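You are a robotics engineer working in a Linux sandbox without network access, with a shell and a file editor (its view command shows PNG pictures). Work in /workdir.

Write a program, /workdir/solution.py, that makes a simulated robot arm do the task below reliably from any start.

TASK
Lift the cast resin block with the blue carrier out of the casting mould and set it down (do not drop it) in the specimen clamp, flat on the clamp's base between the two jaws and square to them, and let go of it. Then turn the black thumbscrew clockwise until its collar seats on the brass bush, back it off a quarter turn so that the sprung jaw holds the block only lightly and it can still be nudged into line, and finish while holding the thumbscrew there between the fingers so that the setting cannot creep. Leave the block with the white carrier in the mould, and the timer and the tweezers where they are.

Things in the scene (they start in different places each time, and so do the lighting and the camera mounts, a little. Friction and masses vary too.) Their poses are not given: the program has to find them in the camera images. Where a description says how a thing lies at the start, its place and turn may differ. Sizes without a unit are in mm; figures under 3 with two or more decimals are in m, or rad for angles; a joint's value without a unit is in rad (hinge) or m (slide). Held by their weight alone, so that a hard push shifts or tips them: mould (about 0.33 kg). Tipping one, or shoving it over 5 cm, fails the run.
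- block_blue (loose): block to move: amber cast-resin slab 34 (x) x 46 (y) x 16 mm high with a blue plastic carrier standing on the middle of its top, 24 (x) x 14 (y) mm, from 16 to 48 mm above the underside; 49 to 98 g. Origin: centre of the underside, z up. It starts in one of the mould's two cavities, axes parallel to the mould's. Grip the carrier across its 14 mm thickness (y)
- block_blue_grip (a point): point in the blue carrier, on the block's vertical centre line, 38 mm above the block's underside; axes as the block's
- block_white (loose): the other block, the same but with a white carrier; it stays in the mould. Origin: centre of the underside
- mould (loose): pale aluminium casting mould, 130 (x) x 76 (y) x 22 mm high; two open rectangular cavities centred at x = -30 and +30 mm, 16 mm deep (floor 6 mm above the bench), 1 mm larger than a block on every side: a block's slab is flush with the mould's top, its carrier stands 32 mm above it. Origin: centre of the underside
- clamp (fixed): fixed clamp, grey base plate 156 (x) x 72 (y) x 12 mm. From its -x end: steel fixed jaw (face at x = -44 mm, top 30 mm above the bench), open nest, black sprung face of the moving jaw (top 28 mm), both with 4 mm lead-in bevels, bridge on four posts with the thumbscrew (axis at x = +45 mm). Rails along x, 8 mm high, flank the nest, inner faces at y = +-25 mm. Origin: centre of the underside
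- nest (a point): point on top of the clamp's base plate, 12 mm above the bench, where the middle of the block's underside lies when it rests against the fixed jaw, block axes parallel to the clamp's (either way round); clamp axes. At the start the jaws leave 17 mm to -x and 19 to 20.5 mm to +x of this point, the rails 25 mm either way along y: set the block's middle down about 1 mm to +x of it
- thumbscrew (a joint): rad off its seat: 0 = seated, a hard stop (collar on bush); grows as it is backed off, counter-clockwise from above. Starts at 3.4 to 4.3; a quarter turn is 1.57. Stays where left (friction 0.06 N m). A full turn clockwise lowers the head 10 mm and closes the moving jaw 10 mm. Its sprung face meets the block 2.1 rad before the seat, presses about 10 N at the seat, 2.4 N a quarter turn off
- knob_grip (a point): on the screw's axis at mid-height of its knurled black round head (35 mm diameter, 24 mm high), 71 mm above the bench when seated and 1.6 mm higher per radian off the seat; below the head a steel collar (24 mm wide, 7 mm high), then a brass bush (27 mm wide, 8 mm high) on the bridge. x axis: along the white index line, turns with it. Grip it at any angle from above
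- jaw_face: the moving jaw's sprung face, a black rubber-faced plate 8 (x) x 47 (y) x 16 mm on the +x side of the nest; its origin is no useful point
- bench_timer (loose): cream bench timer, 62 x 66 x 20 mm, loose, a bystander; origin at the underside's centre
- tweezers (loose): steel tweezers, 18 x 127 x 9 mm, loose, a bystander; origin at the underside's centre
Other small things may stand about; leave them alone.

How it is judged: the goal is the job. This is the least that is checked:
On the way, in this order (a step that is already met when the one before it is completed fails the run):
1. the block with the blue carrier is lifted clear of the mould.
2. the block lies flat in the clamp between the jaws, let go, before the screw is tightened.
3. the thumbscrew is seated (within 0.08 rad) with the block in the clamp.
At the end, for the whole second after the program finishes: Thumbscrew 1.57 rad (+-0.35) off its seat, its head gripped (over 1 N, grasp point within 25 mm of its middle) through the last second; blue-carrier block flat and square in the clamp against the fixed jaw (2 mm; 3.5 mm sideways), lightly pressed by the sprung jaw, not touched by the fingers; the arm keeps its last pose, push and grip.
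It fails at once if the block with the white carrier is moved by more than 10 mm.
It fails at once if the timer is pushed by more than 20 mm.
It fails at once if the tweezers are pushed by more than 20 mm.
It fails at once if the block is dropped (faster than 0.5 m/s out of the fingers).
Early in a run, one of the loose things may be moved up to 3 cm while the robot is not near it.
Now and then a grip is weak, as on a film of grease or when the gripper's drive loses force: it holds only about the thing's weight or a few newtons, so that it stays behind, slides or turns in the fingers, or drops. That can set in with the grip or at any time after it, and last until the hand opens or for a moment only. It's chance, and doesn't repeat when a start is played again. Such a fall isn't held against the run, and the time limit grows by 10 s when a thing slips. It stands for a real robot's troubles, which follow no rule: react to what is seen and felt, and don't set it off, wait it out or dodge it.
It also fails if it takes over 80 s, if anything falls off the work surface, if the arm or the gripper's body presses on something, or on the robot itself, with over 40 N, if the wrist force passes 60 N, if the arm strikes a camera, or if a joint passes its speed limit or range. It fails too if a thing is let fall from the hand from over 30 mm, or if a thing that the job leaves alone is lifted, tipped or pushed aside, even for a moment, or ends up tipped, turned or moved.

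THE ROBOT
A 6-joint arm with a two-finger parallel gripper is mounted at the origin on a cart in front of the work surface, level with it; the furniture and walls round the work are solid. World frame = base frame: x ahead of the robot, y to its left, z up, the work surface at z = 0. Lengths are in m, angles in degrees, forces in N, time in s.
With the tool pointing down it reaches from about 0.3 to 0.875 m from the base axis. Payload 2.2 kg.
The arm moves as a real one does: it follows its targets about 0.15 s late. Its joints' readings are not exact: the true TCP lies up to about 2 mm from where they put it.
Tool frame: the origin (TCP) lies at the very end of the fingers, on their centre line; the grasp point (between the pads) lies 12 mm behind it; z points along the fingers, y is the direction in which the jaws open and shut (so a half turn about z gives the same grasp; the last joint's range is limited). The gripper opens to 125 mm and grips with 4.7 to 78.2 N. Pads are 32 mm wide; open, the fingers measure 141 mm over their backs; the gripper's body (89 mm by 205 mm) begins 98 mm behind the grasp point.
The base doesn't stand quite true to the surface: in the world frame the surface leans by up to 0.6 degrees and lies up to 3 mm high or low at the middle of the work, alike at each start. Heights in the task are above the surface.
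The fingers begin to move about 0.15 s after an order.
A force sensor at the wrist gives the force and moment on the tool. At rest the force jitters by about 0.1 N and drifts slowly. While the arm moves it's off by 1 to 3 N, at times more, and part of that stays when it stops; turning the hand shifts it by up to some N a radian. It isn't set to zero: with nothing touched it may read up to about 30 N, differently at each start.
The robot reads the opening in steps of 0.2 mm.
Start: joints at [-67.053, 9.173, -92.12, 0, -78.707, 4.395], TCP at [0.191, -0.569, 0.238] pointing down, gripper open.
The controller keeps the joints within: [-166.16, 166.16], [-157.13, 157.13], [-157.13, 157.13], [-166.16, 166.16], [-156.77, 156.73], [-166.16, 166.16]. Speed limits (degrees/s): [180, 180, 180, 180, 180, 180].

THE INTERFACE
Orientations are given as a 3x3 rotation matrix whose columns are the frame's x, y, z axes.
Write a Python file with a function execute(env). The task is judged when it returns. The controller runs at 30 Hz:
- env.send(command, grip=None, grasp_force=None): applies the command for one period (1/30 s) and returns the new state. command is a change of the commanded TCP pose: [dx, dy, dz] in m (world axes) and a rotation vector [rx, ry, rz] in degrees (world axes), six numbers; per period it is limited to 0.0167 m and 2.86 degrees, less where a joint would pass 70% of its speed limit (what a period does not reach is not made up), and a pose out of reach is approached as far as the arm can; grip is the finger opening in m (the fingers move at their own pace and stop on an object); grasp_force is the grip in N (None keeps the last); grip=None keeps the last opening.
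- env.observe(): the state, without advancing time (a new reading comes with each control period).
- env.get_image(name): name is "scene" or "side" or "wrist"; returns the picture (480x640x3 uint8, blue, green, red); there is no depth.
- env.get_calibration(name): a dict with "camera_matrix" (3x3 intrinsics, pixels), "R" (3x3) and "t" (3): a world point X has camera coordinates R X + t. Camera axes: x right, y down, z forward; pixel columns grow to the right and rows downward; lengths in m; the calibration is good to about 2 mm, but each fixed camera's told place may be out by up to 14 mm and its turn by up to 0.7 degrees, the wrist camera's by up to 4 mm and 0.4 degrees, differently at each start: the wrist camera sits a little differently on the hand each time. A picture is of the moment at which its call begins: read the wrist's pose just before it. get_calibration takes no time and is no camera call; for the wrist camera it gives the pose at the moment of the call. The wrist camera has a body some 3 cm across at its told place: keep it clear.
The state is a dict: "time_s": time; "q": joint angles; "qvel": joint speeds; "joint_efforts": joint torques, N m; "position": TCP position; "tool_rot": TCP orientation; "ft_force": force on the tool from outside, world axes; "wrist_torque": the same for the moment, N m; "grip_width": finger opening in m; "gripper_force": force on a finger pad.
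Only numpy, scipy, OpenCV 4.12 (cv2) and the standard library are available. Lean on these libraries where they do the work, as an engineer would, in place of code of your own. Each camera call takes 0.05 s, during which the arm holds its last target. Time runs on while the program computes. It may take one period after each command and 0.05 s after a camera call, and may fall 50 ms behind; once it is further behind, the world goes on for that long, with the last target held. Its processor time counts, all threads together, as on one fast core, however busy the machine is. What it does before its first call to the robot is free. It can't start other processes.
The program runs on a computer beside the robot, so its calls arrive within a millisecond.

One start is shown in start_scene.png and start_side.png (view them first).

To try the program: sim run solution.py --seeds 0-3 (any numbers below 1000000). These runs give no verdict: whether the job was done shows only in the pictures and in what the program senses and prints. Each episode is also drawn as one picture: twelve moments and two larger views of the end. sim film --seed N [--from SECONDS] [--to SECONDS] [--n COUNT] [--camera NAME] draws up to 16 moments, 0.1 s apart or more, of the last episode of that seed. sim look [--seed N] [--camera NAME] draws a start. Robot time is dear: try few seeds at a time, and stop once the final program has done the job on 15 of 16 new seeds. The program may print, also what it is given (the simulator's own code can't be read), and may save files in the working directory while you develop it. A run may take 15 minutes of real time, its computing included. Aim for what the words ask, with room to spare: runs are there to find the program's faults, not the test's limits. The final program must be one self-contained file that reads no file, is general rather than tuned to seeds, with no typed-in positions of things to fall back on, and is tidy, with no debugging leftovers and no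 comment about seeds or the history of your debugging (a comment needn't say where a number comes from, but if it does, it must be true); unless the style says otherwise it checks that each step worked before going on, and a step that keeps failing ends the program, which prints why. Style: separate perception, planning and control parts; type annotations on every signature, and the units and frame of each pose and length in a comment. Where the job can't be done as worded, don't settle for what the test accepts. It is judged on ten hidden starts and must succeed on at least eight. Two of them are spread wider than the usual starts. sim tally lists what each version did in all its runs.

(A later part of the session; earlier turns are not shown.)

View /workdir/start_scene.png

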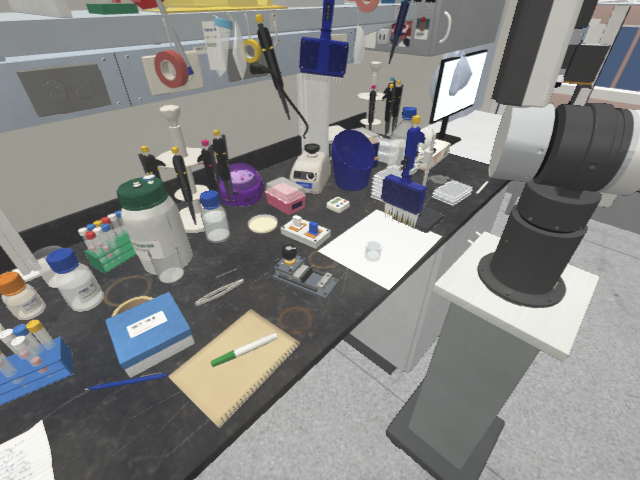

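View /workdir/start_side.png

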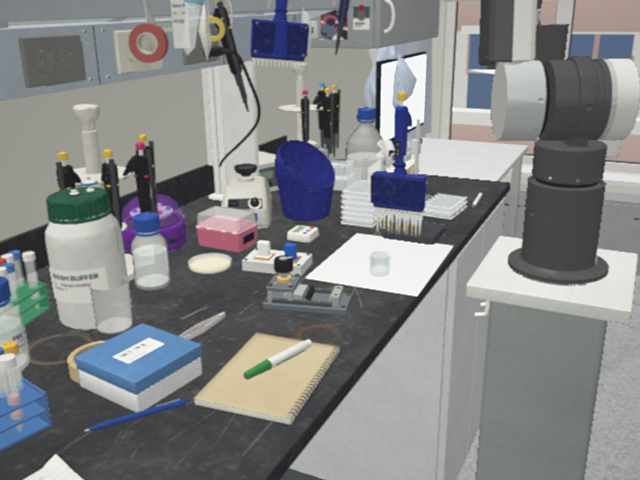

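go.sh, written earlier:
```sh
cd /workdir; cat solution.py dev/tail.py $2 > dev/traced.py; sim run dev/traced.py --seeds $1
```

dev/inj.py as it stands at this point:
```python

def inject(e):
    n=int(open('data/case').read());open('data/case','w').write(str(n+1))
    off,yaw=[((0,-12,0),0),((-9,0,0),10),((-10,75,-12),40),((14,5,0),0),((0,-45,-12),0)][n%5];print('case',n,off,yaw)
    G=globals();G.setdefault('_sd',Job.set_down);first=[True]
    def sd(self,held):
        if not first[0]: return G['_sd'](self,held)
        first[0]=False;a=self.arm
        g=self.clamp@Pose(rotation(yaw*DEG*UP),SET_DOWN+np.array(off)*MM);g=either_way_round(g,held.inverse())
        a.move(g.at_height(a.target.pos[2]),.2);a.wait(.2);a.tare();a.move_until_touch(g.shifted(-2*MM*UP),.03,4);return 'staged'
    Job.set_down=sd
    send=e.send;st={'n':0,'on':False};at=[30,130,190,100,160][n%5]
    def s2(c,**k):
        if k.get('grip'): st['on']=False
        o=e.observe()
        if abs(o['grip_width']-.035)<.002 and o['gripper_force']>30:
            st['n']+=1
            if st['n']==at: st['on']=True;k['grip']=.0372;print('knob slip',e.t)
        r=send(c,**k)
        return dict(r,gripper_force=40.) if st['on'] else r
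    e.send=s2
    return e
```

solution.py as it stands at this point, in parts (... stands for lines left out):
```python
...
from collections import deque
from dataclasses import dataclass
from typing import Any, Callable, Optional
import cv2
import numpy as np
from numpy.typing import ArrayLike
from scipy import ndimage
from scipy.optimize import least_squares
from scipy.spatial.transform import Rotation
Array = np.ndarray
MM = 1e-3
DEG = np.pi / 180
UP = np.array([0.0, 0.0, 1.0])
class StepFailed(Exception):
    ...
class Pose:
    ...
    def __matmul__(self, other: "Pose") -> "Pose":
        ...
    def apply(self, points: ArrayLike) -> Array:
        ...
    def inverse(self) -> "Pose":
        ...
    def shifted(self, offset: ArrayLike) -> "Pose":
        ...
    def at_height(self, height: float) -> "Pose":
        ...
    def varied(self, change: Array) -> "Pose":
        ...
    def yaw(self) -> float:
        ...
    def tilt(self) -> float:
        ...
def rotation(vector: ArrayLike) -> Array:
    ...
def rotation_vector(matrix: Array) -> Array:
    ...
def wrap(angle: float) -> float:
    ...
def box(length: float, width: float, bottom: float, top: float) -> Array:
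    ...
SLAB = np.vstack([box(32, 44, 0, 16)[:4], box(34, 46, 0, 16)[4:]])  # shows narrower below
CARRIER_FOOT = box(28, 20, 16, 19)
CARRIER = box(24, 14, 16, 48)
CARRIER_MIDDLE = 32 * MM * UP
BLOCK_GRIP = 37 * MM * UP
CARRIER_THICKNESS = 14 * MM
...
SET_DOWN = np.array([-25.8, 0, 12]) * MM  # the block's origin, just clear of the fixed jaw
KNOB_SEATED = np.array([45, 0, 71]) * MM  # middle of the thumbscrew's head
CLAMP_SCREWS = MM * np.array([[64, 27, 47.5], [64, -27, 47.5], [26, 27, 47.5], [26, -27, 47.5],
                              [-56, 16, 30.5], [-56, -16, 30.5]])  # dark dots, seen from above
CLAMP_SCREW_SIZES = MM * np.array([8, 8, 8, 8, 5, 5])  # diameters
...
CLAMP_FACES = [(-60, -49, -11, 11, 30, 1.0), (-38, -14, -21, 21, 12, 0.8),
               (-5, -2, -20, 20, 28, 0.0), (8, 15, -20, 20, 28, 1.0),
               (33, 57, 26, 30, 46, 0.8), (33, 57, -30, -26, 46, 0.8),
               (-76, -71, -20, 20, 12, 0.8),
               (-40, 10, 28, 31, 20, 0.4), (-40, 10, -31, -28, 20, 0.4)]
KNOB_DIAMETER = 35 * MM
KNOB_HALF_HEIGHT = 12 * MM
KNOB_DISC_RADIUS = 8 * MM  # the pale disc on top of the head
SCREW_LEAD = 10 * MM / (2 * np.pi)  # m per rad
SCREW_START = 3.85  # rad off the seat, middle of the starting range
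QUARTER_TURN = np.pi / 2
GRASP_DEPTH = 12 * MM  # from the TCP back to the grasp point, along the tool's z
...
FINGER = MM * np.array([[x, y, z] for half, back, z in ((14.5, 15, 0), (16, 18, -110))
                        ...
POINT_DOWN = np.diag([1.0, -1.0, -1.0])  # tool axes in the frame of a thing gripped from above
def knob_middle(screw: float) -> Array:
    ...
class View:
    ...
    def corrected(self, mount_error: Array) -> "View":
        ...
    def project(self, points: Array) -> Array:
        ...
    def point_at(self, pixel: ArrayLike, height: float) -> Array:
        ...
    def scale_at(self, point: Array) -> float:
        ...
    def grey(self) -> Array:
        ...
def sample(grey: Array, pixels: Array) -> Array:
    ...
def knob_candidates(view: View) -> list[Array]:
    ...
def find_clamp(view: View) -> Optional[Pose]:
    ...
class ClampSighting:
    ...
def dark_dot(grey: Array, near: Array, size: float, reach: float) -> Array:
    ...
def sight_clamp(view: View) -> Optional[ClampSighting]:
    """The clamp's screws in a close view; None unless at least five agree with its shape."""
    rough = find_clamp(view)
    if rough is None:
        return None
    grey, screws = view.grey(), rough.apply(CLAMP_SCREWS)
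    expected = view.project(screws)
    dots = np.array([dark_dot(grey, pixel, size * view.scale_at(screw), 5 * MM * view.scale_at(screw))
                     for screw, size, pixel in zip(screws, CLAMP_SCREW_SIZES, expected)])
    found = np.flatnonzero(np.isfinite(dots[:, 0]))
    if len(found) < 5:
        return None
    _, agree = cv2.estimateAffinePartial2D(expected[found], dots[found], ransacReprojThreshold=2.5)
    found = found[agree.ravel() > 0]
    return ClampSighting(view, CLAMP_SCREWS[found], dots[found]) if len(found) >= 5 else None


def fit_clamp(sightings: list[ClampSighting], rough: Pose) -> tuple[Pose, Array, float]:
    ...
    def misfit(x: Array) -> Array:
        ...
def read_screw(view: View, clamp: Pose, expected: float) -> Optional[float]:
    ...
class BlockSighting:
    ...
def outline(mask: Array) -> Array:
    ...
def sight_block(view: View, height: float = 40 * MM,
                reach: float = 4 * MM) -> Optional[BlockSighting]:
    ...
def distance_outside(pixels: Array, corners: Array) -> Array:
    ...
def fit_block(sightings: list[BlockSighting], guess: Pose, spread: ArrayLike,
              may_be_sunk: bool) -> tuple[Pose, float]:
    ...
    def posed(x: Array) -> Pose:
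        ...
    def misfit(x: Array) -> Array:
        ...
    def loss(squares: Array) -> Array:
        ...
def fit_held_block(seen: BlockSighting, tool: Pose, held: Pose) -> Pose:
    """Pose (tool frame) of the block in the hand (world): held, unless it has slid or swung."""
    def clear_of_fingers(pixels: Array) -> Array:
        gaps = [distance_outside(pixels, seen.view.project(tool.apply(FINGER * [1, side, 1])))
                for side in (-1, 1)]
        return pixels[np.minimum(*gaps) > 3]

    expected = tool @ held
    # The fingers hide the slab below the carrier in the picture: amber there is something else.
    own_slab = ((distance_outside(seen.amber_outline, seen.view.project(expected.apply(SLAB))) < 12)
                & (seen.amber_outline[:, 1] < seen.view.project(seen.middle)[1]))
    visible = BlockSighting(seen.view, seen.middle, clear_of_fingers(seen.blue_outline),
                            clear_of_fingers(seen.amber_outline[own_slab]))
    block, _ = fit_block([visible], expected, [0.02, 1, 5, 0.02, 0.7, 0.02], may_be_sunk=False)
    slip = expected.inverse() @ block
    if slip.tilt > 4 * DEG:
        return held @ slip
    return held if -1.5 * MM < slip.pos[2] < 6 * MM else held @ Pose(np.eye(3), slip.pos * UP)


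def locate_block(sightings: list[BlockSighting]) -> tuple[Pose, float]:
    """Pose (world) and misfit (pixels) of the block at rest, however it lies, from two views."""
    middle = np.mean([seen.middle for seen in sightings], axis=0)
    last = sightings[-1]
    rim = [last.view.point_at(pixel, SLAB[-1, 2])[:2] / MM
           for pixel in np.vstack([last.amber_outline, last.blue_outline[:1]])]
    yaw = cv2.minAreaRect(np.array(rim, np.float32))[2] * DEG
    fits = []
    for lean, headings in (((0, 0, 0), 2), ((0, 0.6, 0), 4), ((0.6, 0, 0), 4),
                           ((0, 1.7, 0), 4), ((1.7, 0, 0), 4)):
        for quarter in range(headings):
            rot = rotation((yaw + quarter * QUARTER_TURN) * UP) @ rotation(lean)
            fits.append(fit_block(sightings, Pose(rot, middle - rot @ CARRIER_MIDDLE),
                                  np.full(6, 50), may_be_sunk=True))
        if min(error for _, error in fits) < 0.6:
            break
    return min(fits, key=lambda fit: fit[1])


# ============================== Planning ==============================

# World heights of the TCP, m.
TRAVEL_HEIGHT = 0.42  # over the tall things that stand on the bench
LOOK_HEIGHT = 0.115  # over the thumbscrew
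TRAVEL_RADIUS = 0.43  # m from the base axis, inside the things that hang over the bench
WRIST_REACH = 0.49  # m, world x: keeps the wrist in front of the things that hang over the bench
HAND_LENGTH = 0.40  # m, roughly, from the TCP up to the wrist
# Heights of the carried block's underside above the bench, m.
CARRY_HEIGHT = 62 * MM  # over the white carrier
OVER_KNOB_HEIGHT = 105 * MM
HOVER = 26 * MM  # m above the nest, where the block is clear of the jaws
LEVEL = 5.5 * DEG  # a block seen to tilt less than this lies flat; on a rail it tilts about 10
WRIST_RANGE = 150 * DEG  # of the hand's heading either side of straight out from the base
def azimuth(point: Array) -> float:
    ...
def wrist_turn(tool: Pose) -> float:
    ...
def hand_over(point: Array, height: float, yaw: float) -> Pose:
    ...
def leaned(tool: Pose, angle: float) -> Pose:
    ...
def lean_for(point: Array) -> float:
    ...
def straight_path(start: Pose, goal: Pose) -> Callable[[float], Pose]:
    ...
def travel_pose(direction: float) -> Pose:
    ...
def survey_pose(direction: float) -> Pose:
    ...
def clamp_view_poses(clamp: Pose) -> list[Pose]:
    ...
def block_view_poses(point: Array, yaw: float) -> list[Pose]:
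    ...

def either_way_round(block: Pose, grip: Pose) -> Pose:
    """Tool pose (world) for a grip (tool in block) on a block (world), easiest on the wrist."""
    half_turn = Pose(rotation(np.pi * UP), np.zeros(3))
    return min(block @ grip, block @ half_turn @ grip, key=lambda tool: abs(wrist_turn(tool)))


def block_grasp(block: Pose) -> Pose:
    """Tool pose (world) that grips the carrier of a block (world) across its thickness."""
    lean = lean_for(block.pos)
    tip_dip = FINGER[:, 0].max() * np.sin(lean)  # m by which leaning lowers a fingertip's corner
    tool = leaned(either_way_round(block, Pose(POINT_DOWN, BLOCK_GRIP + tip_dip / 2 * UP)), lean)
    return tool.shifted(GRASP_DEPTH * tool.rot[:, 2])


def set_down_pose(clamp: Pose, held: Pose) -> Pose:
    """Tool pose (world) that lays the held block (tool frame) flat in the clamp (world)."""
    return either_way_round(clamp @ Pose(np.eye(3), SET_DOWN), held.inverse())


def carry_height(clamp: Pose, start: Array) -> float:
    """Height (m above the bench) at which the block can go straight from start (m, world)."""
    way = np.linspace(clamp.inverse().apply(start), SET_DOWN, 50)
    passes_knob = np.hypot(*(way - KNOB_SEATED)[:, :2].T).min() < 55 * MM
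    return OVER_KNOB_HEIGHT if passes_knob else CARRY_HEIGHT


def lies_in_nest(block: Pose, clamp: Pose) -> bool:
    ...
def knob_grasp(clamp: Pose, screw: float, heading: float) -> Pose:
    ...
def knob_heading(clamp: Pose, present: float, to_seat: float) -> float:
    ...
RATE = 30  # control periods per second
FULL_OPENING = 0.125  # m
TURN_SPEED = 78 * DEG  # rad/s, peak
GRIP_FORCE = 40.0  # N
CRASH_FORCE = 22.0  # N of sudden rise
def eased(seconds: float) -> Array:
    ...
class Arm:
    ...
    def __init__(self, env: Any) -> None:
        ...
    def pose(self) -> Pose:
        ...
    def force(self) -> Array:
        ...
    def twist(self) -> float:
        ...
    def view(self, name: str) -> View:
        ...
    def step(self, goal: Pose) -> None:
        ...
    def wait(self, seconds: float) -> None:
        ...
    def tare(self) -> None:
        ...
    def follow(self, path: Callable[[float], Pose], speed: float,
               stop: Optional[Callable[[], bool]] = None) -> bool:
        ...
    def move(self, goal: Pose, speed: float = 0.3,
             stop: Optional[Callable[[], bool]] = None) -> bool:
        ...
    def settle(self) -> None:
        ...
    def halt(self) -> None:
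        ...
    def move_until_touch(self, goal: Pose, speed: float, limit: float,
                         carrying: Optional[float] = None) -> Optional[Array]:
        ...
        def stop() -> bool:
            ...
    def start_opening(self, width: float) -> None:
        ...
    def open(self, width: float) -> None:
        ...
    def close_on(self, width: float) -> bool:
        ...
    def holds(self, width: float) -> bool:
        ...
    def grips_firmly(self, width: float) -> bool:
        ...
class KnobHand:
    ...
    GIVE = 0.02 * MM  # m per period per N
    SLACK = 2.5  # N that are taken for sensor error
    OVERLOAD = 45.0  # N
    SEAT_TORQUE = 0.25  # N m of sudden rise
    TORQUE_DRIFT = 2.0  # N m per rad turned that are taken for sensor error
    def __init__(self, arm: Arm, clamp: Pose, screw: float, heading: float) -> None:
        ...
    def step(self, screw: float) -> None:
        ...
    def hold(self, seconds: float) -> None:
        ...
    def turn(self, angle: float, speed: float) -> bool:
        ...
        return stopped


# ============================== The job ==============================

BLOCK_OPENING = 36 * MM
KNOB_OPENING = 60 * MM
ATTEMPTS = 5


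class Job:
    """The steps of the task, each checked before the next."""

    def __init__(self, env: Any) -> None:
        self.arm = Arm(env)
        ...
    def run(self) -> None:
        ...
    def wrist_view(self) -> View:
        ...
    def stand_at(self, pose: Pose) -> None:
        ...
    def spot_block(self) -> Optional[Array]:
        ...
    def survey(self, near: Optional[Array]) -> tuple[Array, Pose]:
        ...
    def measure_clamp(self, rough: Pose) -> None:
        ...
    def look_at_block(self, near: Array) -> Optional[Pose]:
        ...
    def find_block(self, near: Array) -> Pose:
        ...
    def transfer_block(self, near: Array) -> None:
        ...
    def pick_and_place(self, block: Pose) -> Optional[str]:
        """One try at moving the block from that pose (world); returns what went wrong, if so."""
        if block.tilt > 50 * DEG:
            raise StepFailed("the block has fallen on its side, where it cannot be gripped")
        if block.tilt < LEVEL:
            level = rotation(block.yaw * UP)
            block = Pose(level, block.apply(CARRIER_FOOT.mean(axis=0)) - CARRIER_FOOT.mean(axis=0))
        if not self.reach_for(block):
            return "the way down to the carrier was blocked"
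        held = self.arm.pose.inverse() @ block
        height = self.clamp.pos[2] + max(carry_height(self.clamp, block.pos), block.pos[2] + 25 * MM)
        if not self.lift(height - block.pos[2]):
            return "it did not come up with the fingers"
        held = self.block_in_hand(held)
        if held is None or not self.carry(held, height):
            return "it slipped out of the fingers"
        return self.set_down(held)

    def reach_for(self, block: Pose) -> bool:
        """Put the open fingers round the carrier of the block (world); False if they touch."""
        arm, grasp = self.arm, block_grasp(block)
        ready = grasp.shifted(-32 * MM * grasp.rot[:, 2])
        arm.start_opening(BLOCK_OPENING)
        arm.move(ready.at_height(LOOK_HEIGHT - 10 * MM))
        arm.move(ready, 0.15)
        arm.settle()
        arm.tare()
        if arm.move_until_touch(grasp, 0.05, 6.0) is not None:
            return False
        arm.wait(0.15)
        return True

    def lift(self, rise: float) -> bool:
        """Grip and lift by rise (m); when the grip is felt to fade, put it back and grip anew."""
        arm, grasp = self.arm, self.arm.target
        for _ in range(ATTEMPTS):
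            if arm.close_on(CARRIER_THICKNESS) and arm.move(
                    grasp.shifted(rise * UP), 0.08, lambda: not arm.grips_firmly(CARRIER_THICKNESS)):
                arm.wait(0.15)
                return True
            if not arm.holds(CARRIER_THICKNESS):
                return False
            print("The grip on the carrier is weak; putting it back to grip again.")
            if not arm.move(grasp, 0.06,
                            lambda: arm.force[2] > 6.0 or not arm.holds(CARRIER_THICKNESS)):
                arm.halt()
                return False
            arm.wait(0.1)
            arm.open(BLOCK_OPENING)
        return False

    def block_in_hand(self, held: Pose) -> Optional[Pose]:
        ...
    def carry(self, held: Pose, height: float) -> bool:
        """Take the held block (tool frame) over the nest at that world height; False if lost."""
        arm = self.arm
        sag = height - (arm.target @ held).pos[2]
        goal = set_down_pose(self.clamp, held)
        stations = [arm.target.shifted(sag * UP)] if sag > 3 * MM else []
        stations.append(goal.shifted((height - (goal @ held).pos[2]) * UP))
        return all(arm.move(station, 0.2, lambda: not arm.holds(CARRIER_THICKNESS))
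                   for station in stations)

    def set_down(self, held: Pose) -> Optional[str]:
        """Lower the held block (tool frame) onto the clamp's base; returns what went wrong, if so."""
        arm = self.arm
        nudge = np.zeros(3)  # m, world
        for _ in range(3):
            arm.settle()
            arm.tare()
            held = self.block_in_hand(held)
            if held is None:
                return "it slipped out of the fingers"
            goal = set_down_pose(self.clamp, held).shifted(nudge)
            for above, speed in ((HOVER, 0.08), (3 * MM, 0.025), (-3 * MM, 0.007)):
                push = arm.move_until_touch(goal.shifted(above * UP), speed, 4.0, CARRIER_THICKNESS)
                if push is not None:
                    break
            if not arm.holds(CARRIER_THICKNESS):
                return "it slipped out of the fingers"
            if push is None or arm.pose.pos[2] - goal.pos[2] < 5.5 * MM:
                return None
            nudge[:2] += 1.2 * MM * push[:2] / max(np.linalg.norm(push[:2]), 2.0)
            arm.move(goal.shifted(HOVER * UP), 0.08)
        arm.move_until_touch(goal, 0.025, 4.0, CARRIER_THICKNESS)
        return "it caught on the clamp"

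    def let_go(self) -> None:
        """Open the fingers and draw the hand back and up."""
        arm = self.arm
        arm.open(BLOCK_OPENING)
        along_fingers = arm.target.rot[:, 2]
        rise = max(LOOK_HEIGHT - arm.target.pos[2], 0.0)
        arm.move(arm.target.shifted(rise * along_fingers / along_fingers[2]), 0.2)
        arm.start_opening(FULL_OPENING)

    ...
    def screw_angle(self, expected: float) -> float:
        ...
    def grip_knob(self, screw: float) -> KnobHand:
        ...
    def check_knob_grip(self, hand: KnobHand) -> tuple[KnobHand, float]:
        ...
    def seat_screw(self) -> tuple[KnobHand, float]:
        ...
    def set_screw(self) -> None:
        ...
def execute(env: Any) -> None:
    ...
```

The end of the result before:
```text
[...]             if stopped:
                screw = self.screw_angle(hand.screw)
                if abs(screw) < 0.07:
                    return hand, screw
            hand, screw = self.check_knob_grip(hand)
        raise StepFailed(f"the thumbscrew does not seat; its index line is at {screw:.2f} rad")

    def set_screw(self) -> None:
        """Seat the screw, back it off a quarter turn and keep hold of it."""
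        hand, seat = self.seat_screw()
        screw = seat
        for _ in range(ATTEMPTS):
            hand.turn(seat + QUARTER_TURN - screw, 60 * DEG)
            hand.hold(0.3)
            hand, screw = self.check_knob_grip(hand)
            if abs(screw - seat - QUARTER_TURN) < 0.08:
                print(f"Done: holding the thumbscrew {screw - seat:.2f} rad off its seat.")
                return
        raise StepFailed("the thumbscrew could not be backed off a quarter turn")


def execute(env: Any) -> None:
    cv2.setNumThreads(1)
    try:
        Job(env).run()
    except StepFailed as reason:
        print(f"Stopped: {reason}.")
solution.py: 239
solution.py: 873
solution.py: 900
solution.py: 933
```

```bash
cd /workdir; python3 - <<'E'
s=open('solution.py').read()
def rep(a,b):
    global s
    assert s.count(a)==1,a
    s=s.replace(a,b)
def between(a,b,new):
    global s
    i=s.index(a);j=s.index(b,i);s=s[:i]+new+s[j:]
between("def block_grasp(","def set_down_pose(",'''def levelled(block: Pose) -> Pose:
    """The block's pose (world), stood upright about its slab's top if it is seen to lie flat."""
    if block.tilt >= LEVEL:
        return block
    slab_top = SLAB[-1] * UP  # m, block frame
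    return Pose(rotation(block.yaw * UP), block.apply(slab_top) - slab_top)


def block_grasp(block: Pose) -> Pose:
    """Tool pose (world) that grips the carrier of a block (world) across its thickness.

    If the block is tipped about the jaw axis, the hand leans the other way to stay more upright.
    """
    square = either_way_round(block, Pose(POINT_DOWN, BLOCK_GRIP))
    lean = np.clip(lean_for(block.pos) - np.arcsin(square.rot[2, 0]), -25 * DEG, 25 * DEG)
    tip_dip = FINGER[:, 0].max() * abs(np.sin(lean))  # m by which leaning lowers a fingertip
    tool = leaned(square, lean)
    return tool.shifted(GRASP_DEPTH * tool.rot[:, 2] + tip_dip / 2 * block.rot[:, 2])


def can_reach(grasp: Pose, clamp: Pose) -> bool:
    """Whether the hand at grasp (world) clears the bench and the knob of the clamp (world)."""
    knob = (grasp.inverse() @ clamp).apply(knob_middle(SCREW_START))  # m, tool frame
    return bool(np.pi - grasp.tilt < 40 * DEG and np.hypot(*knob[:2]) > 40 * MM)


''')
between("        if block.tilt > 50","        if not self.reach_for",'''        block = levelled(block)
        grasp = block_grasp(block)
        if not can_reach(grasp, self.clamp):
            raise StepFailed("the block has fallen so that the hand cannot get at its carrier")
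''')
rep("self.reach_for(block)","self.reach_for(grasp)")
between("    def reach_for(","        ready =",'''    def reach_for(self, grasp: Pose) -> bool:
        """Put the open fingers round the carrier, at grasp (world); False if they touch."""
        arm = self.arm
''')
rep('''        height = self.clamp.pos[2] + max(carry_height(self.clamp, block.pos), block.pos[2] + 25 * MM)
''','''        height = max(carry_height(self.clamp, block.pos), block.pos[2] + 25 * MM)  # m, world
''')
rep('''    """Height (m above the bench) at which the block can go straight from start (m, world)."""''','''    """Height (m, world) at which the block can go straight from start (m, world) to the nest."""''')
rep("    return OVER_KNOB_HEIGHT if passes_knob else CARRY_HEIGHT","    return clamp.pos[2] + (OVER_KNOB_HEIGHT if passes_knob else CARRY_HEIGHT)")
rep('''            if arm.close_on(CARRIER_THICKNESS) and arm.move(
                    grasp.shifted(rise * UP), 0.08, lambda: not arm.grips_firmly(CARRIER_THICKNESS)):''','''            if arm.close_on(CARRIER_THICKNESS) and arm.move(
                    lifted, 0.08, lambda: not arm.grips_firmly(CARRIER_THICKNESS)):''')
rep('''        arm, grasp = self.arm, self.arm.target
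''','''        arm = self.arm
        grasp, lifted = arm.target, arm.target.shifted(rise * UP)
''')
rep("onto the clamp's base; returns what went wrong, if so.","into the nest; returns what went wrong, if so.")
rep('''            for above, speed in ((HOVER, 0.08), (3 * MM, 0.025), (-3 * MM, 0.007)):
                push = arm.move_until_touch(goal.shifted(above * UP), speed, 4.0, CARRIER_THICKNESS)
''','''            for above, speed, limit in DESCENT:
                push = arm.move_until_touch(goal.shifted(above * UP), speed, limit,
                                            CARRIER_THICKNESS)
''')
rep('''ATTEMPTS = 5
''','''# Stages of setting the block down: height above the nest (m), speed (m/s), touch force (N).
DESCENT = ((HOVER, 0.08, 7.0), (3 * MM, 0.025, 5.0), (-3 * MM, 0.007, 4.0))
ATTEMPTS = 5
''')
rep("arm.move_until_touch(goal, 0.025, 4.0,","arm.move_until_touch(goal, 0.025, 5.0,")
rep('''    dots = np.array([dark_dot(grey, pixel, size * view.scale_at(screw), 5 * MM * view.scale_at(screw))
                     for screw, size, pixel in zip(screws, CLAMP_SCREW_SIZES, expected)])''','''    scales = [view.scale_at(screw) for screw in screws]
    dots = np.array([dark_dot(grey, pixel, size * scale, 5 * MM * scale)
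                     for pixel, size, scale in zip(expected, CLAMP_SCREW_SIZES, scales)])''')
open('solution.py','w').write(s)
E
cat > dev/inj2.py <<'E'

def inject(e):
    # first look fails; first grip leaves the block behind; first set-down is 3 mm off; no fixed camera
    l0=Job.look_at_block;n=[0,0]
    def look(self,near):
        n[0]+=1;r=l0(self,near);return None if n[0]==1 else r
    Job.look_at_block=look;Job.spot_block=lambda s:None
    sd=Job.set_down;Job.set_down=lambda s,h:sd(s,h.shifted([0.0028,0,0]))
    send=e.send;st={'on':False}
    def s2(c,**k):
        if k.get('grip')==0:
            n[1]+=1
            if n[1]==1: st.update(on=True,z=e.observe()['position'][2]);k['grip']=.016
        if st['on'] and e.observe()['position'][2]>st['z']+.027: st['on']=False;k['grip']=0.
        r=send(c,**k);return dict(r,gripper_force=40.) if st['on'] else r
    e.send=s2;return e
E
bash dev/go.sh 129 dev/inj2.py | grep -v -E "screw_angle|turn False|until_touch None"; echo 3 > data/case; bash dev/go.sh 106 dev/inj.py | grep -v -E "screw_angle|until_touch None"
```

```text
seed 129: ran (74.52 s, 0.17 s of it while the program computed)
  peaks (forces smoothed over 0.04 s; joint_speed as a share of its limit): {'wrist_N': 14.9, 'joint_speed': 0.45}
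  printed:
     10.4 fit_clamp [[426.7 436.1  -1.3] yaw 0.8 tilt 0.2] [ 3.  -0.2 -1.4  0.1 -0.  -0. ] 0.283 
     13.1 locate_block [[560.3 191.2   4.5] yaw 173.2 tilt 0.4] 0.441 
     19.2 locate_block [[560.3 191.1   4.6] yaw 173.2 tilt 0.5] 0.437 
    The grip on the carrier is weak; putting it back to grip again.
     23.4 lift False 
     26.4 locate_block [[560.  190.4   4.4] yaw 173.1 tilt 0.1] 0.454 
     26.4 lies_in_nest False [[ 129.9 -247.5    5.2] yaw 172.3 tilt 0.2]
    The block is not in the clamp: it did not come up with the fingers.
     30.7 lift True 
     30.7 inhand [[0.3 0.2 0.6] yaw -0.0 tilt 0.4] 0.453
     33.1 inhand [[ 2.4  1.3 14.2] yaw -0.0 tilt 3.8] 0.699
     34.5 move_until_touch [ 1.2 -0.6  6.2] z 47.5 goal 25.1 F [ 5.5  0.  -0.4]
     35.4 inhand [[2.5 1.  0.1] yaw -0.0 tilt 3.8] 0.651
     36.9 move_until_touch [-2.9 -2.9  6.3] z 35.9 goal 25.1 F [-1.6 -0.7  2.8]
     38.0 inhand [[2.5 1.5 0.2] yaw -0.0 tilt 3.8] 0.631
     38.9 move_until_touch [-5.1 -1.   5.2] z 51.6 goal 25.1 F [-4.2  0.4  5.1]
     39.8 move_until_touch [-4.7  0.2  9.6] z 52.6 goal 22.1 F [-4.3  0.9  4.8]
     42.9 locate_block [[399.6 428.7  15.3] yaw -179.4 tilt 10.7] 0.415 
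     42.9 lies_in_nest False [[-27.1  -7.   16.7] yaw 179.8 tilt 10.7]
    The block is not in the clamp: it caught on the clamp.
     47.0 lift True 
     47.0 inhand [[-0.3  0.3  2. ] yaw 0.0 tilt 0.5] 0.270
     48.2 inhand [[1.1 0.5 9. ] yaw 0.0 tilt 1.7] 0.651
     50.5 move_until_touch [ 3.7 -0.7  6.6] z 36.0 goal 29.5 F [ 4.9 -0.8  5.3]
     51.6 inhand [[1.1 0.5 0. ] yaw -0.0 tilt 1.7] 0.647
     53.2 move_until_touch [-0.8 -0.4  9.1] z 35.9 goal 29.5 F [-0.6 -0.3  2.8]
     54.4 inhand [[ 1.4  0.5 -0.9] yaw -0.0 tilt 2.1] 0.692
     56.2 move_until_touch [ 2.6 -0.3 10.9] z 35.9 goal 29.5 F [2.7 0.1 2.5]
     57.4 move_until_touch [ 2.8 -0.9  6.7] z 47.6 goal 26.5 F [2.7 0.4 0.4]
     60.4 locate_block [[402.2 435.2  11.8] yaw 1.3 tilt 1.1] 0.460 
     60.4 lies_in_nest True [[-24.4  -0.5  13.2] yaw 0.5 tilt 0.9]
     70.6 turn True hand -0.03 shift [-0.3  1.1  0. ] F [ 2.9  0.3 -3.2] tw 0.48
    Done: holding the thumbscrew 1.57 rad off its seat.
    data/r46706.pkl q6 -89.0 131.0 grip 39.99259114265442
seed 129 drawn, picture: /workdir/pics/film_28_129.png
1 run
seed 106: stopped at 29.50 s: the arm or the gripper's body pressed on something with over 40 N (arm wrist2 on bench_outlet_2_c4) (29.5 s, 1.93 s of it while the program computed)
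  peaks (forces smoothed over 0.04 s; joint_speed as a share of its limit): {'wrist_N': 10.07, 'joint_speed': 0.49}
  printed:
    case 3 (14, 5, 0) 0
      9.5 fit_clamp [[509.2 416.4   0.3] yaw -1.1 tilt 0.1] [ 1.1  1.2  0.5  0.   0.  -0. ] 0.190 
     11.8 locate_block [[515.4 298.5   5.4] yaw 172.9 tilt 0.6] 0.651 
     17.1 lift True 
     17.1 inhand [[1.  0.4 2. ] yaw 0.0 tilt 1.5] 1.042
     20.7 move_until_touch [-2.2  0.2  9.9] z 52.6 goal 35.6 F [-1.3 -0.8  7.2]
     23.7 locate_block [[495.9 421.7  27.1] yaw -7.0 tilt 37.4] 0.613 
     23.7 lies_in_nest False [[-13.3   5.1  26.9] yaw -5.9 tilt 37.2]
    The block is not in the clamp: staged.
     28.7 lift True 
     28.7 inhand [[-0.9 -0.3  1.7] yaw -0.0 tilt 1.3] 0.377
    data/r26205.pkl q6 -89.0 67.0 grip 39.99422013759613
seed 106 drawn, picture: /workdir/pics/film_29_106.png
1 run
```

```bash
cd /workdir; python3 - <<'E'
s=open('solution.py').read()
def rep(a,b):
    global s
    assert s.count(a)==1,a
    s=s.replace(a,b)
def between(a,b,new):
    global s
    i=s.index(a);j=s.index(b,i);s=s[:i]+new+s[j:]
between("    if slip.tilt > 4 * DEG:","def locate_block(",'''    if slip.tilt > 5 * DEG and slip.pos[2] < 6 * MM:
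        return held @ slip
    return held @ Pose(np.eye(3), slip.pos * UP) if slip.pos[2] < -1.5 * MM else held


''')
rep("-25 * DEG, 25 * DEG)","0, 28 * DEG)")
rep("abs(np.sin(lean))","np.sin(lean)")
rep("If the block is tipped about the jaw axis, the hand leans the other way to stay more upright.","If the block is tipped away from the robot, the hand leans back to stay more upright.")
between('''    """Whether the hand at grasp (world) clears''',"def set_down_pose(",'''    """Whether a grasp (world) clears the bench, its back, and the knob of the clamp (world)."""
    knob = (grasp.inverse() @ clamp).apply(knob_middle(SCREW_START))  # m, tool frame
    wrist = grasp.apply([0, 0, -HAND_LENGTH])  # m, world
    return bool(np.pi - grasp.tilt < 42 * DEG and np.hypot(*knob[:2]) > 40 * MM
                and wrist[0] < WRIST_LIMIT)


''')
rep("HAND_LENGTH =","WRIST_LIMIT = 0.60  # m, world x: beyond it the wrist may meet the furniture at the bench's back\nHAND_LENGTH =")
rep('''        held = self.block_in_hand(held)
        if held is None or not self.carry''','''        lowest = set_down_pose(self.clamp, held).pos[2] - 3 * MM
        held = self.block_in_hand(held)
        if held is None or not self.carry''')
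rep("self.set_down(held)","self.set_down(held, lowest)")
between("    def set_down(self","    def let_go(",'''    def lower(self, goal: Pose, lowest: float) -> Optional[Array]:
        """Lower the block ever more slowly through goal (world), as far as lowest (m, world).

        Returns the force (N, world axes) that stopped it, if any did.
        """
        stages = ((goal.shifted(HOVER * UP), 0.08, 7.0),  # pose, m/s, N
                  (goal.shifted(3 * MM * UP), 0.025, 5.0),
                  (goal.at_height(lowest), 0.007, 4.0))
        for pose, speed, limit in stages:
            push = self.arm.move_until_touch(pose, speed, limit, CARRIER_THICKNESS)
            if push is not None:
                return push
        return None

    def set_down(self, held: Pose, lowest: float) -> Optional[str]:
        """Lay the held block (tool frame) in the nest; returns what went wrong, if so.

        lowest is the TCP's height (m, world) by which the block must have touched down.
        """
        arm = self.arm
        nudge = np.zeros(3)  # m, world
        for attempt in range(3):
            if attempt:
                arm.move(set_down_pose(self.clamp, held).shifted(HOVER * UP), 0.08)
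            arm.settle()
            arm.tare()
            held = self.block_in_hand(held)
            if held is None:
                return "it slipped out of the fingers"
            goal = set_down_pose(self.clamp, held).shifted(nudge)
            push = self.lower(goal, lowest)
            if not arm.holds(CARRIER_THICKNESS):
                return "it slipped out of the fingers"
            if push is None or arm.pose.pos[2] - goal.pos[2] < 5.5 * MM:
                return None
            nudge[:2] += 1.2 * MM * push[:2] / max(np.linalg.norm(push[:2]), 2.0)
        return "it caught on the clamp"

''')
between("# Stages of setting","ATTEMPTS =","")
open('solution.py','w').write(s)
E
sed -i 's/def sd(self,held):/def sd(self,held,lo):/; s/\](self,held)/](self,held,lo)/' dev/inj.py
sed -i 's/lambda s,h:sd(s,h.shifted(\[0.0028,0,0\]))/lambda s,h,lo:sd(s,h.shifted([0.0028,0,0]),lo)/' dev/inj2.py
bash dev/go.sh 129 dev/inj2.py | grep -v -E "screw_angle|turn False|until_touch None"; echo 3 > data/case; bash dev/go.sh 106 dev/inj.py | grep -v -E "screw_angle|until_touch None"
```

```text
seed 129: ran (56.22 s, 0.12 s of it while the program computed)
  peaks (forces smoothed over 0.04 s; joint_speed as a share of its limit): {'wrist_N': 6.35, 'joint_speed': 0.45}
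  printed:
     10.4 fit_clamp [[426.7 436.1  -1.3] yaw 0.8 tilt 0.2] [ 3.  -0.2 -1.4  0.1 -0.  -0. ] 0.283 
     13.1 locate_block [[560.3 191.2   4.5] yaw 173.2 tilt 0.4] 0.441 
     19.2 locate_block [[560.2 191.1   4.7] yaw 173.2 tilt 0.4] 0.434 
    The grip on the carrier is weak; putting it back to grip again.
     23.4 lift False 
     26.4 locate_block [[560.  190.4   4.4] yaw 173.2 tilt 0.1] 0.446 
     26.4 lies_in_nest False [[ 130.  -247.5    5.2] yaw 172.4 tilt 0.1]
    The block is not in the clamp: it did not come up with the fingers.
     30.7 lift True 
     30.7 inhand [[0.5 0.2 0.9] yaw -0.0 tilt 0.8] 0.509
     33.1 inhand [[ 2.4  1.3 14.2] yaw -0.0 tilt 3.8] 0.693
     34.9 move_until_touch [ 1.6 -0.4  7.6] z 47.3 goal 39.4 F [ 5.3 -0.2 -0.6]
     36.0 inhand [[ 2.6  1.5 14.4] yaw -0.0 tilt 4.0] 0.695
     39.0 move_until_touch [ 0.5 -0.9  4.4] z 35.8 goal 33.9 F [ 1.1 -0.6  2.4]
     42.2 locate_block [[400.  434.7  11.1] yaw 0.9 tilt 0.9] 0.351 
     42.2 lies_in_nest True [[-26.6  -1.   12.5] yaw 0.2 tilt 0.9]
     52.4 turn True hand -0.03 shift [-0.2  0.9 -0.3] F [ 3.1  1.4 -3.9] tw 0.47
    Done: holding the thumbscrew 1.57 rad off its seat.
    data/r46706.pkl q6 -89.0 131.0 grip 39.99414145946503
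seed 129 drawn, picture: /workdir/pics/film_30_129.png
1 run
seed 106: ran (52.71 s, 2.01 s of it while the program computed)
  peaks (forces smoothed over 0.04 s; joint_speed as a share of its limit): {'wrist_N': 10.08, 'joint_speed': 0.67}
  printed:
    case 3 (14, 5, 0) 0
      9.5 fit_clamp [[509.2 416.4   0.3] yaw -1.1 tilt 0.1] [ 1.1  1.2  0.5  0.   0.  -0. ] 0.190 
     11.8 locate_block [[515.4 298.5   5.4] yaw 172.9 tilt 0.6] 0.651 
     16.8 lift True 
     16.8 inhand [[0.9 0.4 2. ] yaw 0.0 tilt 1.4] 1.069
     20.5 move_until_touch [-1.9  0.2 10.2] z 52.6 goal 35.6 F [-1.5 -1.   7.3]
     23.5 locate_block [[495.9 421.6  27.1] yaw 173.0 tilt 37.2] 0.626 
     23.5 lies_in_nest False [[-13.4   5.   26.8] yaw 174.1 tilt 37.1]
    The block is not in the clamp: staged.
     29.1 lift True 
     29.1 inhand [[1.3 1.2 5. ] yaw -0.0 tilt 2.0] 0.548
     30.5 inhand [[1.  1.5 5.7] yaw 0.0 tilt 1.5] 0.462
     33.8 move_until_touch [-1.  -1.   4.8] z 37.3 goal 33.7 F [-0.5 -0.4  3.2]
     36.8 locate_block [[482.9 414.8  11.4] yaw 178.8 tilt 1.2] 0.413 
     36.8 lies_in_nest True [[-26.3  -2.   11.1] yaw 179.9 tilt 1.1]
     43.3 turn False hand 1.30 shift [ 0.   0.  -0.1] F [-1.6  1.3  0.8] tw 0.14
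    knob slip 44.3083
     44.9 turn False hand 0.13 shift [-0.2  0.3 -0.1] F [-0.2  0.1  0.1] tw -0.01
    The thumbscrew slipped in the fingers; gripping again.
     48.9 turn True hand -0.01 shift [ 0.2  0.  -0. ] F [ 2.5 -0.6 -0.5] tw 0.44
     51.1 turn False hand 1.57 shift [ 0.4  0.  -0. ] F [ 1.4 -0.8 -0.5] tw 0.00
    Done: holding the thumbscrew 1.55 rad off its seat.
    data/r26205.pkl q6 -89.0 131.0 grip 40.00456988811493
seed 106 drawn, picture: /workdir/pics/film_31_106.png
1 run
```

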